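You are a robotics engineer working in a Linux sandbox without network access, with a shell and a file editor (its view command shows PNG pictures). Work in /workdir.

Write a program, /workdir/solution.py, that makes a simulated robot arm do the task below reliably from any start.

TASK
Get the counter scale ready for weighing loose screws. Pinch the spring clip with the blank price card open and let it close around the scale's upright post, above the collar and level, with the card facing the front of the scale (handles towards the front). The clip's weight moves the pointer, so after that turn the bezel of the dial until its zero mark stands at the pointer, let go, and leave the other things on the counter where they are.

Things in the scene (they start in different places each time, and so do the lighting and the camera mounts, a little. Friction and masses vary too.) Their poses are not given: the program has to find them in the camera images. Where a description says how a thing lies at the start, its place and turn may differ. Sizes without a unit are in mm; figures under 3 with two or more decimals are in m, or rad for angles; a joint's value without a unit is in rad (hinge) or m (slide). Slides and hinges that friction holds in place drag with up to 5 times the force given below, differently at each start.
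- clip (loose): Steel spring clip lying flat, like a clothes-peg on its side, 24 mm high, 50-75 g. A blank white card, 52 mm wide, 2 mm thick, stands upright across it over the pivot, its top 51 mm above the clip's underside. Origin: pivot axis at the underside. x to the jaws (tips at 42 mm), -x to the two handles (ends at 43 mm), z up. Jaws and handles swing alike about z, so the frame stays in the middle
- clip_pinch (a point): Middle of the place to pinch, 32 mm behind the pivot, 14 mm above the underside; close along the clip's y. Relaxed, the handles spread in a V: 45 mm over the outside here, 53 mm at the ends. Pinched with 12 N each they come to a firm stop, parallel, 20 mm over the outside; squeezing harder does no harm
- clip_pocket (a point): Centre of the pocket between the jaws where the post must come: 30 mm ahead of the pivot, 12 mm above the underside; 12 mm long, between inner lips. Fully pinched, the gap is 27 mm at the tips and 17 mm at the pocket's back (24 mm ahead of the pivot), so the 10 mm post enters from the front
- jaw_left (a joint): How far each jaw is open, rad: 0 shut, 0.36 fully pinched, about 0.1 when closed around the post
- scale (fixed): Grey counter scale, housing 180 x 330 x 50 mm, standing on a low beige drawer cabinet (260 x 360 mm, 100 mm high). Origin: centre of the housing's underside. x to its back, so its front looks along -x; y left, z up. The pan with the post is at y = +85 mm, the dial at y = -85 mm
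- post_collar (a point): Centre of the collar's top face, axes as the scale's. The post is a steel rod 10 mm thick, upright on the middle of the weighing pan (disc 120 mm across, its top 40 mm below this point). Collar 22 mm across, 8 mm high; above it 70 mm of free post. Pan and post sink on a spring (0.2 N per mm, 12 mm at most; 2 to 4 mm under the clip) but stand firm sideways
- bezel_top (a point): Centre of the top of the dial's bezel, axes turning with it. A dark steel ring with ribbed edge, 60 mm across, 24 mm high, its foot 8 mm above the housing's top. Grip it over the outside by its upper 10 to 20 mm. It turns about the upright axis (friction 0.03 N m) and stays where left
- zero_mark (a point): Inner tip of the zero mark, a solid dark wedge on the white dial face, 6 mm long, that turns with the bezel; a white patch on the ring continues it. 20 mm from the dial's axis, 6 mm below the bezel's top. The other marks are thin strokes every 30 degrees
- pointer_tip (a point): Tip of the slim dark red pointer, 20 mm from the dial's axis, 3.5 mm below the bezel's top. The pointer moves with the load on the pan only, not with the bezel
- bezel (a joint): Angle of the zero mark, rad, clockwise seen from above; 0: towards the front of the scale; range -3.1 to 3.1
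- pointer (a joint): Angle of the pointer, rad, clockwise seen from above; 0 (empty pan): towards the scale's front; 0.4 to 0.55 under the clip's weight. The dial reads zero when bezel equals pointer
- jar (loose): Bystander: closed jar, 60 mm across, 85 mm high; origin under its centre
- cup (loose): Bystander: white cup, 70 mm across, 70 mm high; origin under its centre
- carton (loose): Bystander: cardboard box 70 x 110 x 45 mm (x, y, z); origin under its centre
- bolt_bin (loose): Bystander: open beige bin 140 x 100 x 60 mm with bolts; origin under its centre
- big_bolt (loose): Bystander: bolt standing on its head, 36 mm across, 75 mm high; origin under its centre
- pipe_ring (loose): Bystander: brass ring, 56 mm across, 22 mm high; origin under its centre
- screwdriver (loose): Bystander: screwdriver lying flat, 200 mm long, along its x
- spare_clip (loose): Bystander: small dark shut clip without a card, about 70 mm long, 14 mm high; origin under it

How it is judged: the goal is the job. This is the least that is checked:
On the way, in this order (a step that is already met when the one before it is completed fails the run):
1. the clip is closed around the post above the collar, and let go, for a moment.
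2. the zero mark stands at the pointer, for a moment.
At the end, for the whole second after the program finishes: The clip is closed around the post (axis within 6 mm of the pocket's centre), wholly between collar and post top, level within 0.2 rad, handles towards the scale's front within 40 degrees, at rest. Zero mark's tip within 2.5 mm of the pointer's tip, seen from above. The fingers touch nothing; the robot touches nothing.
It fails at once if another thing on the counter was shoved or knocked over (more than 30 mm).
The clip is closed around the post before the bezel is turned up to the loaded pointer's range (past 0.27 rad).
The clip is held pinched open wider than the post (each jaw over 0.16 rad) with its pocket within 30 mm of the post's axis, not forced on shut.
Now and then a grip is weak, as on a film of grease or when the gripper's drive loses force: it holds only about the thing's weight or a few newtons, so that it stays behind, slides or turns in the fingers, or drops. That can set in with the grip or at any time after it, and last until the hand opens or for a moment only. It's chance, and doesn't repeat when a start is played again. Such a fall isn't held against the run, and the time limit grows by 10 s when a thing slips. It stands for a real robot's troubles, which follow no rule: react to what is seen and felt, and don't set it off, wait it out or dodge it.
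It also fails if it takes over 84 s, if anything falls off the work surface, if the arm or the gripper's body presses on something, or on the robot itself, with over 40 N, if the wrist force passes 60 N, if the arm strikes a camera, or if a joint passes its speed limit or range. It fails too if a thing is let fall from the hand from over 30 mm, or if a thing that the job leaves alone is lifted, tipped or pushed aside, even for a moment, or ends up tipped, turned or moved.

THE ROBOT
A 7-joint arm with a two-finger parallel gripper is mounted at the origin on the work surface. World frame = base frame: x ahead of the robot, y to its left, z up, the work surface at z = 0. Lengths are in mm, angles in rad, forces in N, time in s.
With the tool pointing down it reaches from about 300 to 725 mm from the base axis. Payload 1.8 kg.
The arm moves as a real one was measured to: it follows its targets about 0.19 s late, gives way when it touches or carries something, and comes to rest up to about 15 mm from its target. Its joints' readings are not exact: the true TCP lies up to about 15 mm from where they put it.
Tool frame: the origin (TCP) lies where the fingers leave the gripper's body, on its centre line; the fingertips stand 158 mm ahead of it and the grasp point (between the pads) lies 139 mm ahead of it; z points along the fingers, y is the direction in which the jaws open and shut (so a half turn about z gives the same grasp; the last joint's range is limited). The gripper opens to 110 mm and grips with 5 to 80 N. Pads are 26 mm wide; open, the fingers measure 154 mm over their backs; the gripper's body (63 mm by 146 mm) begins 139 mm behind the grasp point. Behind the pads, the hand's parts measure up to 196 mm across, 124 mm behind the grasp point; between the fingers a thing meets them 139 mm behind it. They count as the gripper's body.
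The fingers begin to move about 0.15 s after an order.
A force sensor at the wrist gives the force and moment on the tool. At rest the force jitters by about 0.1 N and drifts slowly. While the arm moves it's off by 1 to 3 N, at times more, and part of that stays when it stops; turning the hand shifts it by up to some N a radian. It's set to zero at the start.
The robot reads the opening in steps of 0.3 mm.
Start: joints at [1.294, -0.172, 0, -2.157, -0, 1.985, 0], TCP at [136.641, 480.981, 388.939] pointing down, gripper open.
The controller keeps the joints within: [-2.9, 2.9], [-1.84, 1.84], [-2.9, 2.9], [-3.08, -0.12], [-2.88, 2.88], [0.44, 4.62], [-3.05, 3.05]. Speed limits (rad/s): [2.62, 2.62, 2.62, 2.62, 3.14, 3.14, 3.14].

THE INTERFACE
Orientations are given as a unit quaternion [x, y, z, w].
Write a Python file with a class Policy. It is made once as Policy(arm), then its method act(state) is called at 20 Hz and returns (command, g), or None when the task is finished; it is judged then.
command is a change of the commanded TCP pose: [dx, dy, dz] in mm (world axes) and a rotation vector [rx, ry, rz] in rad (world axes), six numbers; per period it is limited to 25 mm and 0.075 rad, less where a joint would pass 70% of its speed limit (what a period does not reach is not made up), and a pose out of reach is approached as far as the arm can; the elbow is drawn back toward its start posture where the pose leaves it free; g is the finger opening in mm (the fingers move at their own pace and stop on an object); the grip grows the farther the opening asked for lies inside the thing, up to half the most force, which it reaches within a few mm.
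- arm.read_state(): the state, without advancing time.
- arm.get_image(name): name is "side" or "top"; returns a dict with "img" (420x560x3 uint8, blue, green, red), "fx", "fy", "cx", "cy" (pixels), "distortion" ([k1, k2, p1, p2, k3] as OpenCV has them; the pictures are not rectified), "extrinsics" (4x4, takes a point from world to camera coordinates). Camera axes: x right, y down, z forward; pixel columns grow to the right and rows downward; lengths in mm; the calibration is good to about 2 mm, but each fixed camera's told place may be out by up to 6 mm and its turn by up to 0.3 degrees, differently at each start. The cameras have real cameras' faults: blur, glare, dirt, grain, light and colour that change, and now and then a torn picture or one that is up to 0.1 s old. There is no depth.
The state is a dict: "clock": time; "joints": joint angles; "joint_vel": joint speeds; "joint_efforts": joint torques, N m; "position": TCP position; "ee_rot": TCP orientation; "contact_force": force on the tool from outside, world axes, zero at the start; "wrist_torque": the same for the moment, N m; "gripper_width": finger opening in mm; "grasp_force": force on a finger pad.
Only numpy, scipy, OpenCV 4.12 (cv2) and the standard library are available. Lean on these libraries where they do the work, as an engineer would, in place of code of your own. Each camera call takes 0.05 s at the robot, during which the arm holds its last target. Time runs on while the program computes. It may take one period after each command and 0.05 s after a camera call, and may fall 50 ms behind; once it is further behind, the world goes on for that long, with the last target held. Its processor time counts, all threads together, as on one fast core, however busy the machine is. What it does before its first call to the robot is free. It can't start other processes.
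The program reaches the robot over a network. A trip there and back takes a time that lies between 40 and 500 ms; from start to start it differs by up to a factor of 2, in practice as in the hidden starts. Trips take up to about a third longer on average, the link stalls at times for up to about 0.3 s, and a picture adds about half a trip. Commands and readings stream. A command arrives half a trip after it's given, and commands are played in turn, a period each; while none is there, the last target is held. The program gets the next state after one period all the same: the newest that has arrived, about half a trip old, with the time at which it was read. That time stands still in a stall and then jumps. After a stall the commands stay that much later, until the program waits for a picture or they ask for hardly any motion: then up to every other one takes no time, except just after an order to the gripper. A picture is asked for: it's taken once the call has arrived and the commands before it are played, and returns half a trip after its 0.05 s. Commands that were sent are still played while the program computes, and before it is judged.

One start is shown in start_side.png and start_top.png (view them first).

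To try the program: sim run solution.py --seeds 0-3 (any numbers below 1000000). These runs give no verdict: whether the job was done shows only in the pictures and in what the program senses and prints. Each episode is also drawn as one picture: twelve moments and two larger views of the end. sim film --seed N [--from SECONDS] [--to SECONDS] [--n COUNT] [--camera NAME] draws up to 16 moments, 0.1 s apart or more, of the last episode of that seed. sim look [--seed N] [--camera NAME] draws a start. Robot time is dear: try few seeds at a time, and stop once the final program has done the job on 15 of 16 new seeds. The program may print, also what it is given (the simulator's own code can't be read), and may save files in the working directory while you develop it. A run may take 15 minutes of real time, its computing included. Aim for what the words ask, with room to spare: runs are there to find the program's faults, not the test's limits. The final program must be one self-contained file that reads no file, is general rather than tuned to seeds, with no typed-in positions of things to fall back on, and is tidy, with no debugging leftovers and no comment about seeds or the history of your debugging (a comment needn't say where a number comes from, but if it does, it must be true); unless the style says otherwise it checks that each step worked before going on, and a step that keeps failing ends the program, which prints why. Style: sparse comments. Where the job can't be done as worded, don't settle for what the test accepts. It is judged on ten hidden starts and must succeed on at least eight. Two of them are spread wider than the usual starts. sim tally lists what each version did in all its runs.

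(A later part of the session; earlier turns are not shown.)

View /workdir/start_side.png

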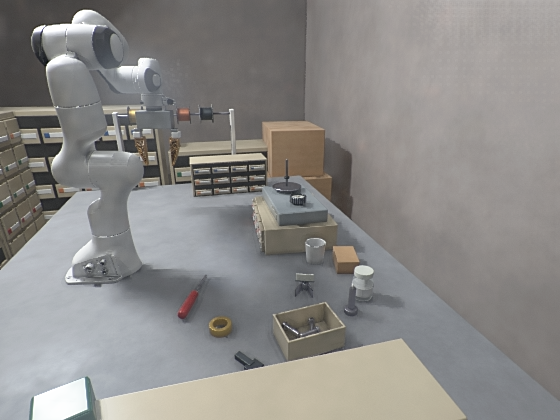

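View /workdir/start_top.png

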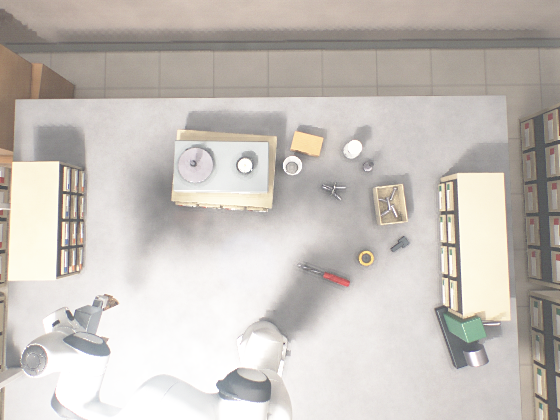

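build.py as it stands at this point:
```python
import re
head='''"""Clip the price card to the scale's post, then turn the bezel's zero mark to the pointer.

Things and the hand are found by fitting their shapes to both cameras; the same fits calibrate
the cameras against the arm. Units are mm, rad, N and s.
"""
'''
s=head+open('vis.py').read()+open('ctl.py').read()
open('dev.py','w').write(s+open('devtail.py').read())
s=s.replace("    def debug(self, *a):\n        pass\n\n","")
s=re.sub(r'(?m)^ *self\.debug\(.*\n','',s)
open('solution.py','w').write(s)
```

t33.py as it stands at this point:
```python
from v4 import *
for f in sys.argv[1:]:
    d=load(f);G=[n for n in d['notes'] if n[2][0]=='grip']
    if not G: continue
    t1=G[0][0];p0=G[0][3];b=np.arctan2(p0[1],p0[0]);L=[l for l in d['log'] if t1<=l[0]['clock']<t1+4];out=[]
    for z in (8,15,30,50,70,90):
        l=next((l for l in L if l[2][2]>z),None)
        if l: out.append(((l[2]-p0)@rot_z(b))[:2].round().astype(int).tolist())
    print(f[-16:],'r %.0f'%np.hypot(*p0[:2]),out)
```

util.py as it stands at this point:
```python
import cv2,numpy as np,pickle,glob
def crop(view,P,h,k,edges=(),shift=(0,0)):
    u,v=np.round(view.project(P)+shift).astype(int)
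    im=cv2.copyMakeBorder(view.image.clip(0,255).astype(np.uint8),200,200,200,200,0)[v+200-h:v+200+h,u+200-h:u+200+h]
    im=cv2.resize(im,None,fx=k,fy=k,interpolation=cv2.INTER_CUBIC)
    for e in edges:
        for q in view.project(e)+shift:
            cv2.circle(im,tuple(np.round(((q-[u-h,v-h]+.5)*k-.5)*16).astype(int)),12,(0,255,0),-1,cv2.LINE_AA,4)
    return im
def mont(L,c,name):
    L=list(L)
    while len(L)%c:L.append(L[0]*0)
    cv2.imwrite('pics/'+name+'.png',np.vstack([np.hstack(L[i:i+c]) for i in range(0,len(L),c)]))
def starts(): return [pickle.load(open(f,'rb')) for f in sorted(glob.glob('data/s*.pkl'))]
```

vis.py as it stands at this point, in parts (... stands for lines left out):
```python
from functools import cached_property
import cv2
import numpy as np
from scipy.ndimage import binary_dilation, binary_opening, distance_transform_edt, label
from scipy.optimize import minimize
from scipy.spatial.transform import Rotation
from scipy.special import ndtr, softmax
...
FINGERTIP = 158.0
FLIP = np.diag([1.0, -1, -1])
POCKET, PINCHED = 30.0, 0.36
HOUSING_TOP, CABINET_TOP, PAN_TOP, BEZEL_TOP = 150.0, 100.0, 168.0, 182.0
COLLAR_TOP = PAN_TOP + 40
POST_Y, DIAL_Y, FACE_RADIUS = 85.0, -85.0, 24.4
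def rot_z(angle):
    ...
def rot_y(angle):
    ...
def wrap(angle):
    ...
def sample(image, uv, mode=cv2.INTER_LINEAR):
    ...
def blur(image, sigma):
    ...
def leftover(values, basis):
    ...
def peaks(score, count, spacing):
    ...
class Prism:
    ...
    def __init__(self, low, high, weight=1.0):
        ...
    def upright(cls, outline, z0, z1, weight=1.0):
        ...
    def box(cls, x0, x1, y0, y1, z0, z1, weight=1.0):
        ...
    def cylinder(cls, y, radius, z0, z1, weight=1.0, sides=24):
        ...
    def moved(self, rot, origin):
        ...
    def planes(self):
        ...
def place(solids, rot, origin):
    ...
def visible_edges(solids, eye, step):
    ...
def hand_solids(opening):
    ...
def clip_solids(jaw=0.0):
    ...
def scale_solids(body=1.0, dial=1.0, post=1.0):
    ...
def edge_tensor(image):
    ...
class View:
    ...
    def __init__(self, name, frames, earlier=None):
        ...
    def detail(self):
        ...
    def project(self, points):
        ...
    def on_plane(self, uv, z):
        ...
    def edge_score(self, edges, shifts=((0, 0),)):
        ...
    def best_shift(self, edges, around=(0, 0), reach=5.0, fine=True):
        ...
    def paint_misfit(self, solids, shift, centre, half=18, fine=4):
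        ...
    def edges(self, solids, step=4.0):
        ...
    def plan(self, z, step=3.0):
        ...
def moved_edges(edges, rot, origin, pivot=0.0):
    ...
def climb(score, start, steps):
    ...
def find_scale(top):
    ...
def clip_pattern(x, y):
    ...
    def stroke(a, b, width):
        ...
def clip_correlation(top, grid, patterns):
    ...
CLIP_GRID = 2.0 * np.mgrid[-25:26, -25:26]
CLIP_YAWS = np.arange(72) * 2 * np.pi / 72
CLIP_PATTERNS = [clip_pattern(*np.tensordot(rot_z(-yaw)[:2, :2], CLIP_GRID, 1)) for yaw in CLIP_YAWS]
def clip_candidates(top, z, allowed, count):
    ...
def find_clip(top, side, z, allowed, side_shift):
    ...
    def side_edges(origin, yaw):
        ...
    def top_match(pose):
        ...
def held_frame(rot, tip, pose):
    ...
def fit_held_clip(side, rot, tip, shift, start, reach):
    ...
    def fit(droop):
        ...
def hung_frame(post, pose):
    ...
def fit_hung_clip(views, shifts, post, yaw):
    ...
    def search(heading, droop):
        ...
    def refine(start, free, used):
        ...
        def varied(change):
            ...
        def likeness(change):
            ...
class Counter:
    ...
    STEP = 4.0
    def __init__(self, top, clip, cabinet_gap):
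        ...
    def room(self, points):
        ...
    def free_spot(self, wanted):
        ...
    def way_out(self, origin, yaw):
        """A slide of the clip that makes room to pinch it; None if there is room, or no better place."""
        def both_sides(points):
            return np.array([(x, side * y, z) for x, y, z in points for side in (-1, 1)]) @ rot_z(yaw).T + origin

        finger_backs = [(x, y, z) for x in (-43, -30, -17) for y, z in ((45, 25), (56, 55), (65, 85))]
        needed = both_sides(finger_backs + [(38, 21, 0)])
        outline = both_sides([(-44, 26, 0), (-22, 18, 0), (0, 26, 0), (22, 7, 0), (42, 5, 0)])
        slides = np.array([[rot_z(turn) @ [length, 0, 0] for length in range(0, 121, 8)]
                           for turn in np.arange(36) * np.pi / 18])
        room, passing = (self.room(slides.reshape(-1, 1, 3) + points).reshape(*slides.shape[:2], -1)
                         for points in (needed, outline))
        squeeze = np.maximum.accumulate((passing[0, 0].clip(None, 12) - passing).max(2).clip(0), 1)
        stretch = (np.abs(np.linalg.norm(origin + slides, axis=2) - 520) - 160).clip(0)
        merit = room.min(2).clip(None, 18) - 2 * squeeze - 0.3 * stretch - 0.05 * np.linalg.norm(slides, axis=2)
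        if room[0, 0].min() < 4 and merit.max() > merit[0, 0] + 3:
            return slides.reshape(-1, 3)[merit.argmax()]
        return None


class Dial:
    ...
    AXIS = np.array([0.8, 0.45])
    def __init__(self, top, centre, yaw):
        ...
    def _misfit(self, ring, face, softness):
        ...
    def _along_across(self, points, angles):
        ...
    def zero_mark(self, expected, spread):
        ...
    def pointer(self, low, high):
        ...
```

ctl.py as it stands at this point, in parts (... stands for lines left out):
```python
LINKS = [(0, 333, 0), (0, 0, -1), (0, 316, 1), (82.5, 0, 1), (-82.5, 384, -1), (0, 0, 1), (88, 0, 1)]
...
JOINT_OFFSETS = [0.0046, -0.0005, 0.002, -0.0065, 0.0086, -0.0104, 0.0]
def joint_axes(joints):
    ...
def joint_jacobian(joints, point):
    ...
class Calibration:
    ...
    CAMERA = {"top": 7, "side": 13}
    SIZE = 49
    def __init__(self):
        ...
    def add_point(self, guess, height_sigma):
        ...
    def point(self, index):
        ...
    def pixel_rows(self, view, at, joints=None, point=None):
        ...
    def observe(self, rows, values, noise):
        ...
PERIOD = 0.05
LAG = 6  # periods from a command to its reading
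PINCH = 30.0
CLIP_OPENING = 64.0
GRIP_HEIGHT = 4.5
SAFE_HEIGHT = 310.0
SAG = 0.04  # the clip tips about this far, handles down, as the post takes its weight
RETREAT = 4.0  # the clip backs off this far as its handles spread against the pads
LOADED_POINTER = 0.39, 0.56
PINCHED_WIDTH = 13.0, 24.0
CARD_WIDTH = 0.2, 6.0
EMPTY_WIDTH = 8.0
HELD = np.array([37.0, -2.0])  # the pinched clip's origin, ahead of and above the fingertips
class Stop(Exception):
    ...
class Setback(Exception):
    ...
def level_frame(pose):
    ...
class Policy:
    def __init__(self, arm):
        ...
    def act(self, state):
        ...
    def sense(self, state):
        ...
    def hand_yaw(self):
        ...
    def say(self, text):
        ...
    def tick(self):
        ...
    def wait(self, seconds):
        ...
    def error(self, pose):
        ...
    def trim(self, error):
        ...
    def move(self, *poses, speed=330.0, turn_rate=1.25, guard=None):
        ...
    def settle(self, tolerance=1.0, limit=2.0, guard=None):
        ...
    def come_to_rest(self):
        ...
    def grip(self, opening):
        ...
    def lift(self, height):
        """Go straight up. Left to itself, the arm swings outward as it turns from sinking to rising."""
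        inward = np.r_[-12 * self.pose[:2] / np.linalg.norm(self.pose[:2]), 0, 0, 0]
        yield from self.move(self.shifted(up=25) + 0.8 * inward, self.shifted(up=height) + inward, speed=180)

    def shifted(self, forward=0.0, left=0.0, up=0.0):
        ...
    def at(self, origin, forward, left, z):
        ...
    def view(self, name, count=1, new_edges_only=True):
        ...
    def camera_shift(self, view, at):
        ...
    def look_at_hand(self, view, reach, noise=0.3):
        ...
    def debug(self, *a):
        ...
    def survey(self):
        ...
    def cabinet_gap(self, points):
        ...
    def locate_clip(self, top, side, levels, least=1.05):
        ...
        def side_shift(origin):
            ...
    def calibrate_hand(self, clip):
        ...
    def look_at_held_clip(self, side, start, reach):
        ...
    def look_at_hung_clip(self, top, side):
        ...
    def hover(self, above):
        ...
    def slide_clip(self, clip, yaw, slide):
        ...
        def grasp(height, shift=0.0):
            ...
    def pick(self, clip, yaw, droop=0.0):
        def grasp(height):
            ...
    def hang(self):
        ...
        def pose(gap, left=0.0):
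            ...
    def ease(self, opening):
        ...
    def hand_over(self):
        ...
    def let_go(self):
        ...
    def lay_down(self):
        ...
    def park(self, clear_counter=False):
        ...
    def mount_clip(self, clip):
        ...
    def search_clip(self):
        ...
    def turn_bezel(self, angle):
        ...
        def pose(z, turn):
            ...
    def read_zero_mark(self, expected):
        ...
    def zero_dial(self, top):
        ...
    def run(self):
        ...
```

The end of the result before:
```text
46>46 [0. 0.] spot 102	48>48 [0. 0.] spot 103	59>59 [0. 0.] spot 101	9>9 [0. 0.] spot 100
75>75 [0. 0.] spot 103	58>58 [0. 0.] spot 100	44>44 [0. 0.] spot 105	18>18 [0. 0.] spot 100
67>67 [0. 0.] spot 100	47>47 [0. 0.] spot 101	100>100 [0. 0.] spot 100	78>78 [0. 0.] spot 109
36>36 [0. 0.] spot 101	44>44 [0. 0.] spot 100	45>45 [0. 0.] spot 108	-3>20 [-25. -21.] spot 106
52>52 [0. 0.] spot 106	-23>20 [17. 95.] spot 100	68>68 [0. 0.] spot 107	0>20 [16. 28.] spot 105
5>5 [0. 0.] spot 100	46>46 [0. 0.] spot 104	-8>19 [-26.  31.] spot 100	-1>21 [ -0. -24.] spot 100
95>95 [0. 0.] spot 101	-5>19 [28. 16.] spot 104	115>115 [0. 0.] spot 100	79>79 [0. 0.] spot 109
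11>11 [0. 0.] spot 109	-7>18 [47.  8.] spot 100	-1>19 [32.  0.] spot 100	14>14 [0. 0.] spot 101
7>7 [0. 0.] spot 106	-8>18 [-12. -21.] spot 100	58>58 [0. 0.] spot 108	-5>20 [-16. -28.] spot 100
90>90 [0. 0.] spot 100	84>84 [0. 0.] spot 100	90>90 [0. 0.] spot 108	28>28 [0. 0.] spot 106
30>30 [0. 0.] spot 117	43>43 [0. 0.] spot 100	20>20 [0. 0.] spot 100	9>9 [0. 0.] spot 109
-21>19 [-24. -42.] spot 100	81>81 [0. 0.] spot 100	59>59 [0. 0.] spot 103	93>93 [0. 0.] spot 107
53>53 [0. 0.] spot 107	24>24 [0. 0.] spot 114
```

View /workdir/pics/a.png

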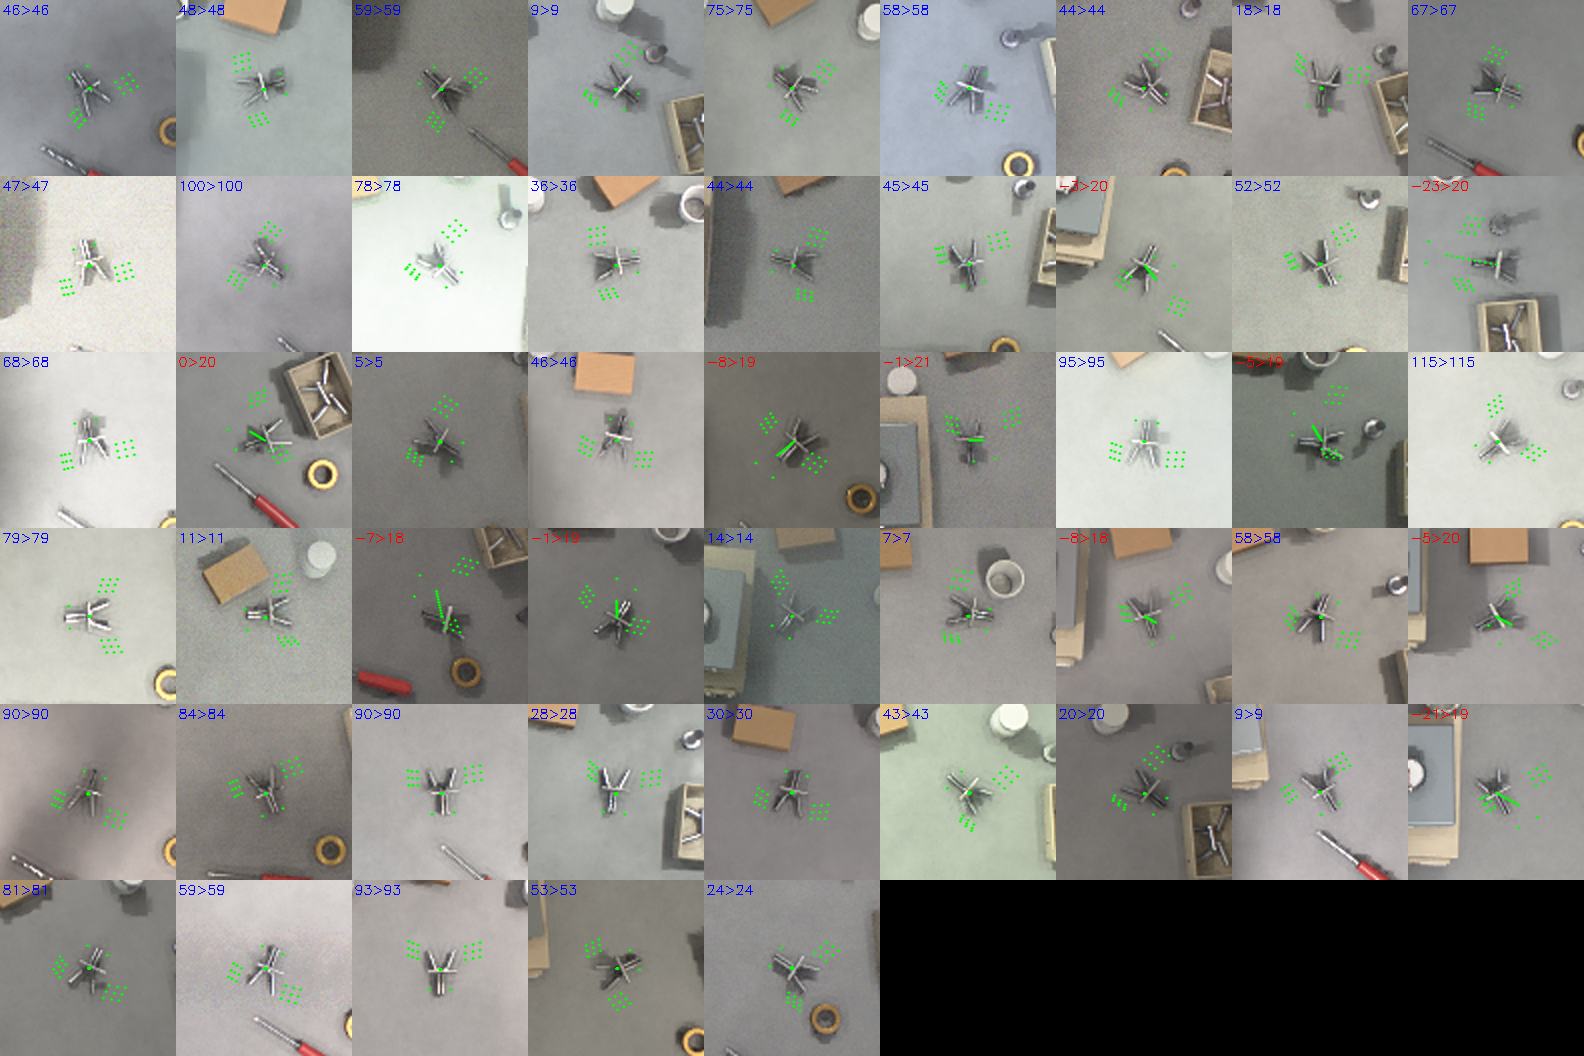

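```bash
cd /workdir && sed -i 's/if room\[0, 0\].min() < 4 and/if room[0, 0].min() < 8 and/' vis.py && python3 build.py && python3 -c "
import glob;f=sorted(glob.glob('data/s*.pkl'));print(f[17],f[19],f[:20])"; sim run dev.py --seeds 302,206 | grep -vE "hand (top|side)|held"; python3 t33.py $(ls -t runs/*.pkl | head -2); sim tally | tail -1
```

```text
data/s17.pkl data/s19.pkl ['data/s00.pkl', 'data/s01.pkl', 'data/s02.pkl', 'data/s03.pkl', 'data/s04.pkl', 'data/s05.pkl', 'data/s06.pkl', 'data/s07.pkl', 'data/s08.pkl', 'data/s09.pkl', 'data/s10.pkl', 'data/s11.pkl', 'data/s12.pkl', 'data/s13.pkl', 'data/s14.pkl', 'data/s15.pkl', 'data/s16.pkl', 'data/s17.pkl', 'data/s18.pkl', 'data/s19.pkl']
seed 302: ran (52.85 s, 2.37 s of it while the program computed)
  peaks (forces smoothed over 0.04 s; joint_speed as a share of its limit): {'wrist_N': 3.59, 'joint_speed': 0.51}
  printed:
      1.2 s  scale at [607. 248.], yaw 0.04
      1.2 clip [659.47, -271.13, 0.0] 4.516 1.683 0.805
      1.2 s  clip at [ 659. -271.    0.], yaw -1.77
     14.7 above [-0.79, -0.0, -0.49, 0.0, 0.0, -0.0]
     17.2 down [1.17, -0.41, -0.21, 0.0, -0.0, -0.0] [-1.14, 0.05, -0.07]
     17.8 grip 16.32 39.968 [-0.98, 0.23, 0.64]
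     26.4 pre [0.17, 0.37, 0.02, 0.0, 0.0, 0.01] [-0.67, -0.23, -0.82]
     29.1 in [-0.1, -0.72, 0.16, 0.0, -0.0, -0.0] [-0.64, -0.62, -0.54]
     32.7 eased 44.064 0.122
     33.4 released [-1.02, -0.41, -0.49, -0.0, -0.0, 0.0] [-0.54, -0.48, -0.02]
     36.8 on post [32.33, 217.24, 0.03, -0.02] 1.0 [597.89, 338.37, 0.06]
     36.8 s  clip on the post: pivot 32.3 mm from it, underside at 217 mm, turned -0.01, drooping -0.02
     36.8 dial 0.463 0.463 [[-0.68, 14.45], [-0.68, 12.4]]
     36.8 s  pointer at 0.463, zero mark at -0.677
     43.5 bezel [2.35, 0.43, 1.84, -0.0, 0.0, 0.0] [-0.53, -0.08, -0.05]
     44.1 bezel grip 56.848 39.996 [-1.35, 0.65, 1.07, 0.0, 0.01, 0.0] [-2.0, -0.96, 2.1]
     46.6 turned 1.132 56.848 [-1.37, 0.64, 1.0, 0.01, 0.01, -0.01] [-2.28, 0.4, 0.21]
     50.4 after [0.44, 15.31] 0.455
     50.4 s  zero mark expected at 0.455, seen at 0.444
     51.0 on post [32.98, 217.15, 0.02, -0.02] 1.0 [597.86, 338.31, 0.05]
     51.0 s  done
    runs/r229955_5553.pkl [ 0.0048  0.0008  0.0023 -0.0069  0.0082 -0.0104  0.    ]
seed 206: ran (55.55 s, 2.18 s of it while the program computed)
  peaks (forces smoothed over 0.04 s; joint_speed as a share of its limit): {'wrist_N': 7.28, 'joint_speed': 0.42}
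  printed:
      0.9 s  scale at [544.  75.], yaw -0.01
      0.9 clip [515.13, -173.01, 0.0] 3.614 2.005 0.855
      0.9 s  clip at [ 515. -173.    0.], yaw -2.67
      6.1 s  no room to pinch the clip: sliding it by [-24. -42.]
     12.3 card 0.544 12.415 [0.65, -0.84, 1.13, -0.0, -0.0, 0.0] [0.41, 0.22, 0.22]
     14.6 card slid 0.544 12.404 [-0.52, -3.84, 2.14, -0.0, -0.0, -0.0] [0.59, 0.03, -0.21]
     20.3 above [-0.95, 0.98, -0.03, 0.0, -0.0, 0.0]
     22.9 down [0.73, -0.02, 0.51, 0.0, -0.0, 0.0] [0.3, -0.32, -0.05]
     23.5 grip 16.32 39.938 [0.25, 0.03, 0.25]
     32.3 pre [0.22, -0.23, 0.03, -0.0, -0.0, -0.0] [0.3, 0.25, -0.45]
     34.6 in [0.57, -0.84, 0.24, -0.0, -0.0, -0.0] [0.16, 0.23, -0.42]
     38.0 eased 44.336 0.089
     38.6 released [-0.33, -0.31, -0.95, 0.0, -0.0, -0.0] [0.51, 0.27, 0.39]
     41.4 on post [31.72, 220.19, -0.03, -0.03] 1.0 [545.64, 158.73, -0.19]
     41.4 s  clip on the post: pivot 31.7 mm from it, underside at 220 mm, turned -0.02, drooping -0.03
     41.4 dial 0.42 0.42 [[-0.07, 14.28], [-0.07, 15.03]]
     41.4 s  pointer at 0.420, zero mark at -0.068
     47.1 bezel [1.94, -0.07, 1.3, -0.0, 0.0, -0.0] [0.51, 0.49, 0.31]
     47.5 bezel grip 56.848 39.995 [1.1, 2.51, 1.26, -0.0, 0.0, 0.0] [-2.12, -0.27, 1.63]
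     49.5 turned 0.483 56.848 [1.08, 1.57, 1.27, -0.0, 0.0, -0.0] [-2.01, -0.08, 2.6]
     53.1 after [0.4, 15.33] 0.414
     53.1 s  zero mark expected at 0.414, seen at 0.398
     53.6 on post [31.67, 220.24, -0.02, -0.03] 1.0 [545.64, 158.73, -0.19]
     53.6 s  done
    runs/r229966_5555.pkl [ 0.0042 -0.0003  0.0017 -0.0067  0.0082 -0.0108 -0.    ]
seed 206 drawn, picture: /workdir/pics/film_122_206.png
seed 302 drawn, picture: /workdir/pics/film_122_302.png
2 run
r229966_5555.pkl r 558 [[2, 0], [3, 0], [3, 0], [3, 0], [3, 0], [2, 0]]
r229955_5553.pkl r 700 [[3, 0], [5, 0], [5, 0], [5, 0], [5, 1], [4, 1]]
The program as it stands hasn't run.
```

```bash
cd /workdir && sed -i 's/np.r_\[-12 \* self.pose/np.r_[-13 * self.pose/; s/self.shifted(up=25) + 0.8 \* inward/self.shifted(up=25) + inward/' ctl.py && python3 build.py && sim run dev.py --seeds 17,19 | grep -E "^seed.*ran| s  |card|giving|Trace|peaks"; python3 t33.py $(ls -t runs/*.pkl | head -2)
mk(){ sed "s/TRIG/$2/;s/DUR/$3/;s/OPEN/$4/" fault.py | cat dev.py - > f_$1.py; }; mk lift "s.carrying and s.tip[2]>25" 0.8 60; sim run f_lift.py --seeds 23 | grep -E "^seed.*ran| s  |FAULT|giving|Trace|clip \[|peaks"; sim tally | tail -5
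```

```text
seed 17: ran (62.93 s, 2.5 s of it while the program computed)
  peaks (forces smoothed over 0.04 s; joint_speed as a share of its limit): {'wrist_N': 5.86, 'joint_speed': 0.54}
      0.9 s  scale at [599. 169.], yaw -0.02
      0.9 s  clip at [ 546. -392.    0.], yaw 1.44
      8.8 s  no room to pinch the clip: sliding it by [ 0. 96.]
     15.3 card 0.544 12.971 [0.9, -0.53, 0.67, -0.0, -0.0, -0.0] [0.75, -0.2, 0.22]
     18.4 card slid 0.544 12.95 [0.93, 1.73, 0.91, 0.0, -0.0, 0.0] [0.97, -0.47, -0.74]
     46.4 s  clip on the post: pivot 32.1 mm from it, underside at 217 mm, turned -0.02, drooping -0.07
     46.4 s  pointer at 0.427, zero mark at -0.880
     60.2 s  zero mark expected at 0.420, seen at 0.388
     60.6 s  done
seed 19: ran (58.3 s, 2.09 s of it while the program computed)
  peaks (forces smoothed over 0.04 s; joint_speed as a share of its limit): {'wrist_N': 3.53, 'joint_speed': 0.5}
      0.8 s  scale at [551. 257.], yaw -0.13
      0.8 s  clip at [ 397. -288.    0.], yaw 1.95
      7.3 s  no room to pinch the clip: sliding it by [11. 30.]
     12.7 card 0.544 10.217 [-0.41, -0.27, -1.34, -0.0, 0.0, 0.0] [0.25, -0.17, 0.58]
     14.3 card slid 0.544 10.316 [-3.12, -0.3, -0.11, -0.01, 0.01, 0.0] [0.92, -0.74, 2.9]
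     42.6 s  clip on the post: pivot 32.1 mm from it, underside at 215 mm, turned -0.01, drooping -0.01
     42.6 s  pointer at 0.506, zero mark at -0.567
     56.2 s  zero mark expected at 0.499, seen at 0.486
     56.6 s  done
r230100_9435.pkl r 644 [[4, 0], [4, 0], [6, 0], [4, 0], [1, -1], [1, -1]]
r230095_9434.pkl r 507 [[2, 0], [2, 0], [1, 0], [0, 0], [1, 1], [0, 1]]
seed 23: ran (71.4 s, 3.47 s of it while the program computed)
  peaks (forces smoothed over 0.04 s; joint_speed as a share of its limit): {'wrist_N': 5.92, 'joint_speed': 0.56}
      0.7 s  scale at [489. 187.], yaw -0.16
      0.7 clip [625.73, -173.53, 0.0] 1.049 1.701 0.771
      0.7 s  clip at [ 626. -174.    0.], yaw 1.05
    FAULT at 17.8 [ 614. -197.   28.]
     18.2 s  the grip on the clip gave way (opening 31 mm)
     24.2 s  the clip is not on the post
     25.1 clip [612.07, -193.12, 0.0] 1.171 1.538 0.735
     25.1 s  clip at [ 612. -193.    0.], yaw 1.17
     55.3 s  clip on the post: pivot 31.4 mm from it, underside at 220 mm, turned -0.02, drooping -0.03
     55.3 s  pointer at 0.499, zero mark at -0.923
     69.0 s  zero mark expected at 0.492, seen at 0.480
     69.2 s  done
version 32, solution.py: 16 runs, on seeds 300-315; peak wrist force 6 N, highest fall 1 mm, largest shift of a thing to be left alone 4 mm
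version 33, dev.py: 2 runs, on seeds 206,302; peak wrist force 7 N, highest fall 0 mm, largest shift of a thing to be left alone 0 mm
version 34, dev.py: 2 runs, on seeds 17,19; peak wrist force 6 N, highest fall 0 mm, largest shift of a thing to be left alone 0 mm
version 35, f_lift.py: 1 runs, on seeds 23; peak wrist force 6 N, highest fall 48 mm, largest shift of a thing to be left alone 0 mm
The program as it stands hasn't run.
```

```bash
cd /workdir && head -30 solution.py; awk 'length>120' solution.py; grep -n "debug\|seed\|open(" solution.py; grep -n "  # \|^# [A-Za-z]" solution.py | grep -v -- ----; python3 - <<'E'
import ast,re
s=open('solution.py').read();t=ast.parse(s)
names=[n.name for n in ast.walk(t) if isinstance(n,(ast.FunctionDef,ast.ClassDef))]+[a.asname or a.name for n in ast.walk(t) if isinstance(n,(ast.Import,ast.ImportFrom)) for a in n.names]+re.findall(r'\b[A-Z][A-Z_]+\b',s)
print({n for n in names if len(re.findall(r'\b'+n+r'\b',s))<2},len(s.splitlines()))
E
sim run solution.py --seeds 400-407; sim tally | tail -1
```

```text
"""Clip the price card to the scale's post, then turn the bezel's zero mark to the pointer.

Things and the hand are found by fitting their shapes to both cameras; the same fits calibrate
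the cameras against the arm. Units are mm, rad, N and s.
"""
from functools import cached_property

import cv2
import numpy as np
from scipy.ndimage import binary_dilation, binary_opening, distance_transform_edt, label
from scipy.optimize import minimize
from scipy.spatial.transform import Rotation
from scipy.special import ndtr, softmax

cv2.setNumThreads(1)

FINGERTIP = 158.0
FLIP = np.diag([1.0, -1, -1])
POCKET, PINCHED = 30.0, 0.36
HOUSING_TOP, CABINET_TOP, PAN_TOP, BEZEL_TOP = 150.0, 100.0, 168.0, 182.0
COLLAR_TOP = PAN_TOP + 40
POST_Y, DIAL_Y, FACE_RADIUS = 85.0, -85.0, 24.4


def rot_z(angle):
    c, s = np.cos(angle), np.sin(angle)
    return np.array([[c, -s, 0], [s, c, 0], [0, 0, 1.0]])


def rot_y(angle):
176:            # a torn frame is outvoted
407:    # shadows on the pan mislead the top view in all but the yaw
426:        # the clip and its shadow mask whatever comes very near, so a thing at the mask's rim may reach into it
433:        # an upright thing that reaches a point covers both it and the counter under it in the picture
466:    # The dial's axis, as seen from the middle of the white that the camera shows of its face.
529:# This arm's true joint angles less its readings, as measured with the cameras; refined in every run.
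599:LAG = 6  # periods from a command to its reading
604:SAG = 0.04  # the clip tips about this far, handles down, as the post takes its weight
605:RETREAT = 4.0  # the clip backs off this far as its handles spread against the pads
610:HELD = np.array([37.0, -2.0])  # the pinched clip's origin, ahead of and above the fingertips
710:                # a careful approach also holds its line
906:            # the last joint stops short of a half turn; the clip swings into line as it is pinched
965:            # jaws that had shut on the post would no longer spread the handles this far
969:        # on a lip instead of in the pocket, the post would have stopped the jaws sooner
1120:            # the hand's turn is a second measurement, unless the bezel slipped in the fingers
1129:        # a place beside the scale to inspect the clip over and to set it down on
{'Policy', 'TM_CCOEFF_NORMED', 'BORDER_REPLICATE', 'INTER_AREA', 'act', 'INTER_LINEAR'} 1136
seed 400: ran (52.87 s, 2.75 s of it while the program computed)
  peaks (forces smoothed over 0.04 s; joint_speed as a share of its limit): {'wrist_N': 4.4, 'joint_speed': 0.65}
  printed:
      1.0 s  scale at [611. 285.], yaw -0.06
      1.0 s  clip at [ 594. -216.    0.], yaw 2.16
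     36.7 s  clip on the post: pivot 30.9 mm from it, underside at 219 mm, turned -0.01, drooping -0.09
     36.7 s  pointer at 0.446, zero mark at -0.957
     50.2 s  zero mark expected at 0.439, seen at 0.427
     50.7 s  done
seed 401: ran (49.26 s, 2.52 s of it while the program computed)
  peaks (forces smoothed over 0.04 s; joint_speed as a share of its limit): {'wrist_N': 3.4, 'joint_speed': 0.44}
  printed:
      0.9 s  scale at [581. 291.], yaw 0.05
      0.9 s  clip at [ 486. -154.    0.], yaw -2.38
     34.7 s  clip on the post: pivot 32.1 mm from it, underside at 219 mm, turned -0.02, drooping -0.09
     34.7 s  pointer at 0.485, zero mark at -0.088
     46.8 s  zero mark expected at 0.477, seen at 0.494
     47.4 s  done
seed 402: ran (49.2 s, 3.28 s of it while the program computed)
  peaks (forces smoothed over 0.04 s; joint_speed as a share of its limit): {'wrist_N': 4.65, 'joint_speed': 0.6}
  printed:
      1.0 s  scale at [506. 151.], yaw -0.03
      1.0 s  clip at [ 609. -204.    0.], yaw 0.77
     34.1 s  clip on the post: pivot 30.8 mm from it, underside at 216 mm, turned -0.03, drooping -0.09
     34.1 s  pointer at 0.404, zero mark at -0.761
     46.8 s  zero mark expected at 0.396, seen at 0.375
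     47.3 s  done
seed 403: ran (50.03 s, 2.94 s of it while the program computed)
  peaks (forces smoothed over 0.04 s; joint_speed as a share of its limit): {'wrist_N': 7.56, 'joint_speed': 0.61}
  printed:
      0.8 s  scale at [550. 214.], yaw 0.16
      0.8 s  clip at [ 502. -277.    0.], yaw 1.89
     34.3 s  clip on the post: pivot 30.8 mm from it, underside at 218 mm, turned -0.00, drooping -0.09
     34.3 s  pointer at 0.500, zero mark at -0.538
     47.4 s  zero mark expected at 0.492, seen at 0.499
     47.8 s  done
seed 404: ran (52.88 s, 3.12 s of it while the program computed)
  peaks (forces smoothed over 0.04 s; joint_speed as a share of its limit): {'wrist_N': 3.23, 'joint_speed': 0.45}
  printed:
      1.1 s  scale at [464. 277.], yaw 0.02
      1.1 s  clip at [ 396. -201.    0.], yaw 3.12
     37.3 s  clip on the post: pivot 29.9 mm from it, underside at 215 mm, turned -0.02, drooping -0.05
     37.3 s  pointer at 0.435, zero mark at -0.061
     50.2 s  zero mark expected at 0.438, seen at 0.387
     50.9 s  done
seed 405: ran (46.92 s, 3.37 s of it while the program computed)
  peaks (forces smoothed over 0.04 s; joint_speed as a share of its limit): {'wrist_N': 7.14, 'joint_speed': 0.43}
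  printed:
      0.8 s  scale at [476.  99.], yaw 0.07
      0.8 s  clip at [ 481. -253.    0.], yaw -0.60
     31.5 s  clip on the post: pivot 30.6 mm from it, underside at 217 mm, turned -0.03, drooping -0.06
     31.5 s  pointer at 0.482, zero mark at -0.846
     44.6 s  zero mark expected at 0.475, seen at 0.442
     45.0 s  done
seed 406: ran (48.06 s, 3.42 s of it while the program computed)
  peaks (forces smoothed over 0.04 s; joint_speed as a share of its limit): {'wrist_N': 8.41, 'joint_speed': 0.37}
  printed:
      0.7 s  scale at [583. 184.], yaw 0.04
      0.7 s  clip at [ 522. -231.    0.], yaw -1.44
     33.5 s  clip on the post: pivot 31.0 mm from it, underside at 218 mm, turned 0.01, drooping -0.12
     33.5 s  pointer at 0.418, zero mark at -0.340
     45.9 s  zero mark expected at 0.411, seen at 0.468
     46.2 s  done
seed 407: ran (52.32 s, 3.43 s of it while the program computed)
  peaks (forces smoothed over 0.04 s; joint_speed as a share of its limit): {'wrist_N': 3.52, 'joint_speed': 0.45}
  printed:
      1.0 s  scale at [442. 146.], yaw 0.03
      1.0 s  clip at [ 426. -200.    0.], yaw 3.08
     36.9 s  clip on the post: pivot 30.3 mm from it, underside at 218 mm, turned -0.02, drooping -0.10
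     36.9 s  pointer at 0.499, zero mark at -0.019
     49.9 s  zero mark expected at 0.492, seen at 0.488
     50.4 s  done
seed 400 drawn, picture: /workdir/pics/film_133_400.png
seed 401 drawn, picture: /workdir/pics/film_133_401.png
seed 402 drawn, picture: /workdir/pics/film_133_402.png
seed 403 drawn, picture: /workdir/pics/film_133_403.png
seed 404 drawn, picture: /workdir/pics/film_133_404.png
seed 405 drawn, picture: /workdir/pics/film_133_405.png
seed 406 drawn, picture: /workdir/pics/film_133_406.png
seed 407 drawn, picture: /workdir/pics/film_133_407.png
8 run
version 36, solution.py as it stands: 8 runs, on seeds 400-407; peak wrist force 8 N, highest fall 1 mm, largest shift of a thing to be left alone 0 mm
```

```bash
cd /workdir && sim run solution.py --seeds 408-415; sim tally | tail -1
```

```text
seed 408: ran (47.93 s, 2.71 s of it while the program computed)
  peaks (forces smoothed over 0.04 s; joint_speed as a share of its limit): {'wrist_N': 6.16, 'joint_speed': 0.44}
  printed:
      0.9 s  scale at [567. 102.], yaw -0.13
      0.9 s  clip at [ 528. -201.    0.], yaw -1.05
     31.8 s  clip on the post: pivot 32.0 mm from it, underside at 219 mm, turned -0.01, drooping -0.02
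     31.8 s  pointer at 0.396, zero mark at -0.529
     45.6 s  zero mark expected at 0.388, seen at 0.390
     46.0 s  done
seed 409: ran (50.97 s, 2.83 s of it while the program computed)
  peaks (forces smoothed over 0.04 s; joint_speed as a share of its limit): {'wrist_N': 6.22, 'joint_speed': 0.38}
  printed:
      1.0 s  scale at [615. 212.], yaw 0.17
      1.0 s  clip at [ 499. -170.    0.], yaw -0.11
     35.0 s  clip on the post: pivot 32.3 mm from it, underside at 220 mm, turned -0.02, drooping -0.07
     35.0 s  pointer at 0.396, zero mark at -0.175
     48.5 s  zero mark expected at 0.388, seen at 0.402
     49.0 s  done
seed 410: ran (61.24 s, 2.99 s of it while the program computed)
  peaks (forces smoothed over 0.04 s; joint_speed as a share of its limit): {'wrist_N': 4.41, 'joint_speed': 0.49}
  printed:
      0.7 s  scale at [476. 333.], yaw -0.03
      0.7 s  clip at [ 656. -162.    0.], yaw -1.25
      7.8 s  no room to pinch the clip: sliding it by [-39.  -7.]
     42.9 s  clip on the post: pivot 30.7 mm from it, underside at 221 mm, turned -0.06, drooping -0.06
     42.9 s  pointer at 0.471, zero mark at -0.875
     58.9 s  zero mark expected at 0.463, seen at 0.449
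     59.4 s  done
seed 411: ran (48.58 s, 2.93 s of it while the program computed)
  peaks (forces smoothed over 0.04 s; joint_speed as a share of its limit): {'wrist_N': 5.88, 'joint_speed': 0.45}
  printed:
      0.9 s  scale at [507. 249.], yaw 0.13
      0.9 s  clip at [ 483. -215.    0.], yaw 0.23
     32.8 s  clip on the post: pivot 31.9 mm from it, underside at 218 mm, turned -0.02, drooping -0.03
     32.8 s  pointer at 0.433, zero mark at -0.904
     46.3 s  zero mark expected at 0.437, seen at 0.401
     46.7 s  done
seed 412: ran (51.13 s, 2.9 s of it while the program computed)
  peaks (forces smoothed over 0.04 s; joint_speed as a share of its limit): {'wrist_N': 5.76, 'joint_speed': 0.46}
  printed:
      0.8 s  scale at [589. 242.], yaw -0.17
      0.8 s  clip at [ 525. -231.    0.], yaw -2.10
     35.8 s  clip on the post: pivot 29.0 mm from it, underside at 219 mm, turned 0.06, drooping -0.04
     35.8 s  pointer at 0.501, zero mark at -0.698
     48.8 s  zero mark expected at 0.497, seen at 0.488
     49.2 s  done
seed 413: ran (53.27 s, 2.72 s of it while the program computed)
  peaks (forces smoothed over 0.04 s; joint_speed as a share of its limit): {'wrist_N': 5.08, 'joint_speed': 0.64}
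  printed:
      0.8 s  scale at [493. 288.], yaw -0.17
      0.8 s  clip at [ 518. -300.    0.], yaw 2.13
     37.1 s  clip on the post: pivot 31.4 mm from it, underside at 215 mm, turned -0.00, drooping -0.11
     37.1 s  pointer at 0.499, zero mark at -0.603
     50.8 s  zero mark expected at 0.492, seen at 0.465
     51.4 s  done
seed 414: ran (60.48 s, 2.67 s of it while the program computed)
  peaks (forces smoothed over 0.04 s; joint_speed as a share of its limit): {'wrist_N': 3.54, 'joint_speed': 0.52}
  printed:
      0.7 s  scale at [564. 249.], yaw 0.01
      0.7 s  clip at [ 464. -361.    0.], yaw -1.96
      8.0 s  no room to pinch the clip: sliding it by [18. 15.]
     44.3 s  clip on the post: pivot 31.0 mm from it, underside at 218 mm, turned -0.03, drooping -0.06
     44.3 s  pointer at 0.539, zero mark at -0.901
     58.2 s  zero mark expected at 0.532, seen at 0.559
     58.6 s  done
seed 415: ran (46.9 s, 2.73 s of it while the program computed)
  peaks (forces smoothed over 0.04 s; joint_speed as a share of its limit): {'wrist_N': 3.44, 'joint_speed': 0.39}
  printed:
      0.9 s  scale at [526. 241.], yaw 0.07
      0.9 s  clip at [ 489. -169.    0.], yaw -0.38
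     30.6 s  clip on the post: pivot 31.7 mm from it, underside at 213 mm, turned 0.00, drooping -0.05
     30.6 s  pointer at 0.495, zero mark at -0.328
     44.5 s  zero mark expected at 0.487, seen at 0.489
     45.0 s  done
seed 408 drawn, picture: /workdir/pics/film_141_408.png
seed 409 drawn, picture: /workdir/pics/film_141_409.png
seed 410 drawn, picture: /workdir/pics/film_141_410.png
seed 411 drawn, picture: /workdir/pics/film_141_411.png
seed 412 drawn, picture: /workdir/pics/film_141_412.png
seed 413 drawn, picture: /workdir/pics/film_141_413.png
seed 414 drawn, picture: /workdir/pics/film_141_414.png
seed 415 drawn, picture: /workdir/pics/film_141_415.png
8 run
version 36, solution.py as it stands: 16 runs, on seeds 400-415; peak wrist force 8 N, highest fall 1 mm, largest shift of a thing to be left alone 0 mm
```

```bash
cd /workdir && python3 - <<'E'
import cv2,numpy as np,re
from util import mont
S=dict(zip(range(400,416),[(611,285),(581,291),(506,151),(550,214),(464,277),(476,99),(583,184),(442,146),(567,102),(615,212),(476,333),(507,249),(589,242),(493,288),(564,249),(526,241)]))
L=[]
for s,(x,y) in S.items():
    im=cv2.imread('pics/film_%d_%d.png'%(133 if s<408 else 141,s))[675:,:600]
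    u=int(293-y*.29);v=int(228-(x-544)*.31)
    c=cv2.resize(im[v-38:v+38,u-58:u+58],None,fx=3.5,fy=3.5,interpolation=cv2.INTER_CUBIC);cv2.putText(c,str(s),(3,18),0,.6,(0,0,255),2);L.append(c)
mont(L,4,'a')
E
```

View /workdir/pics/a.png

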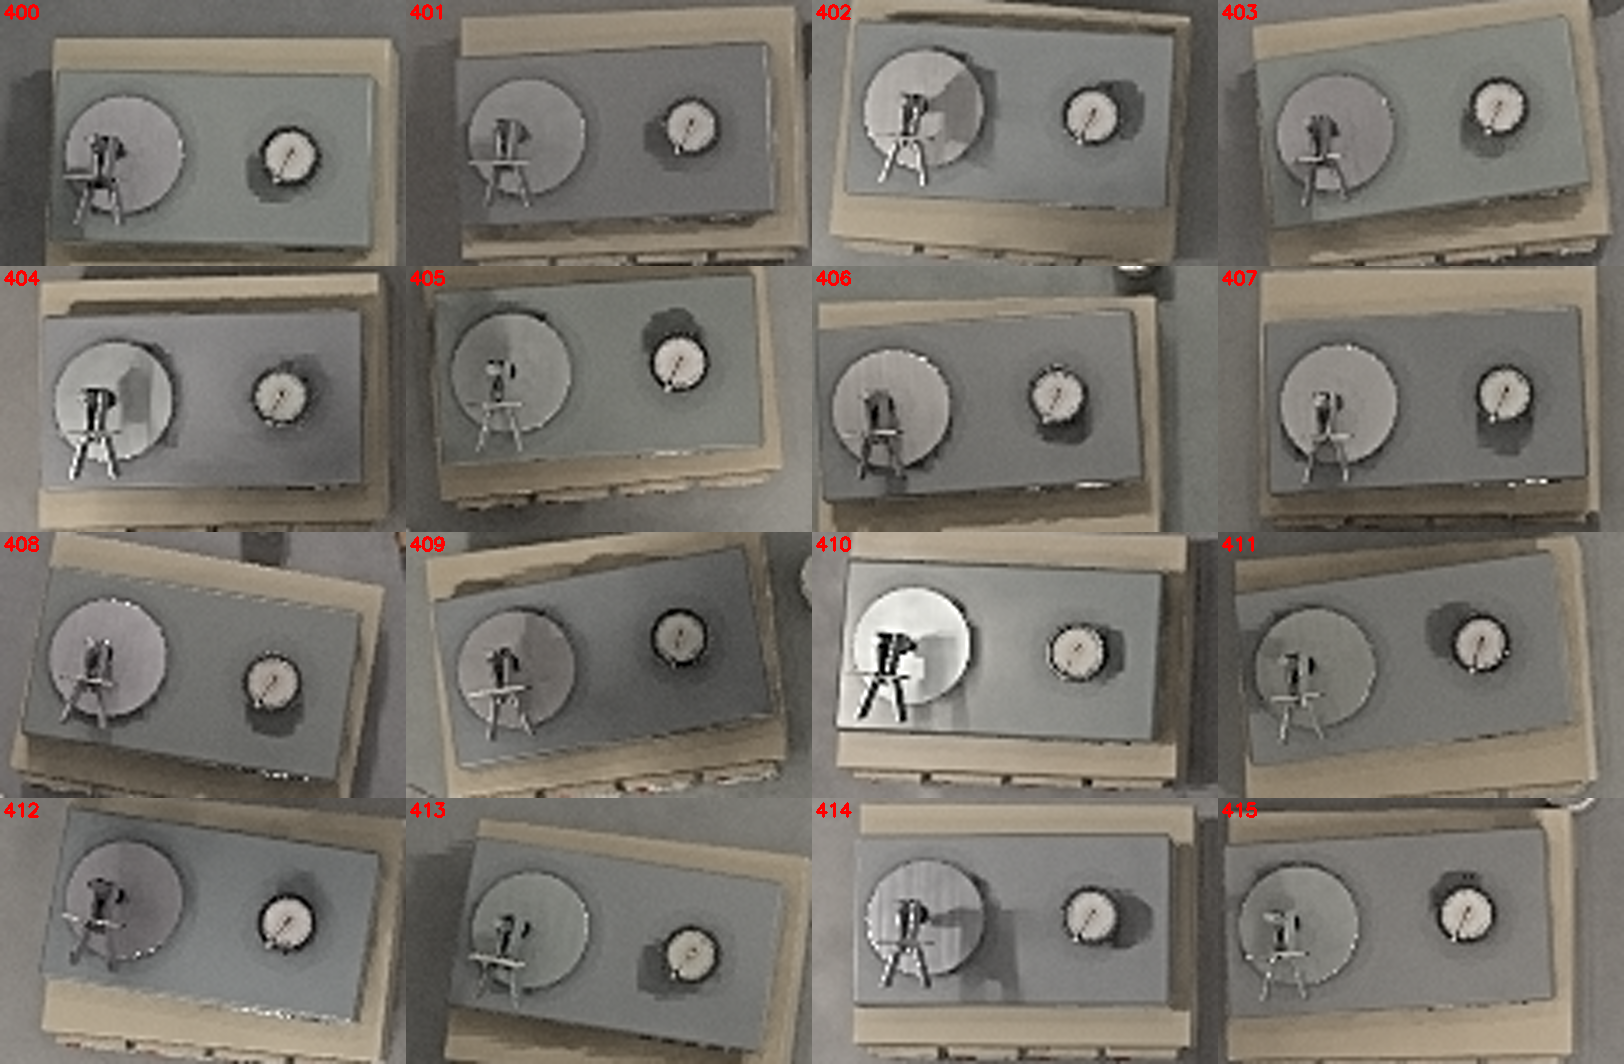

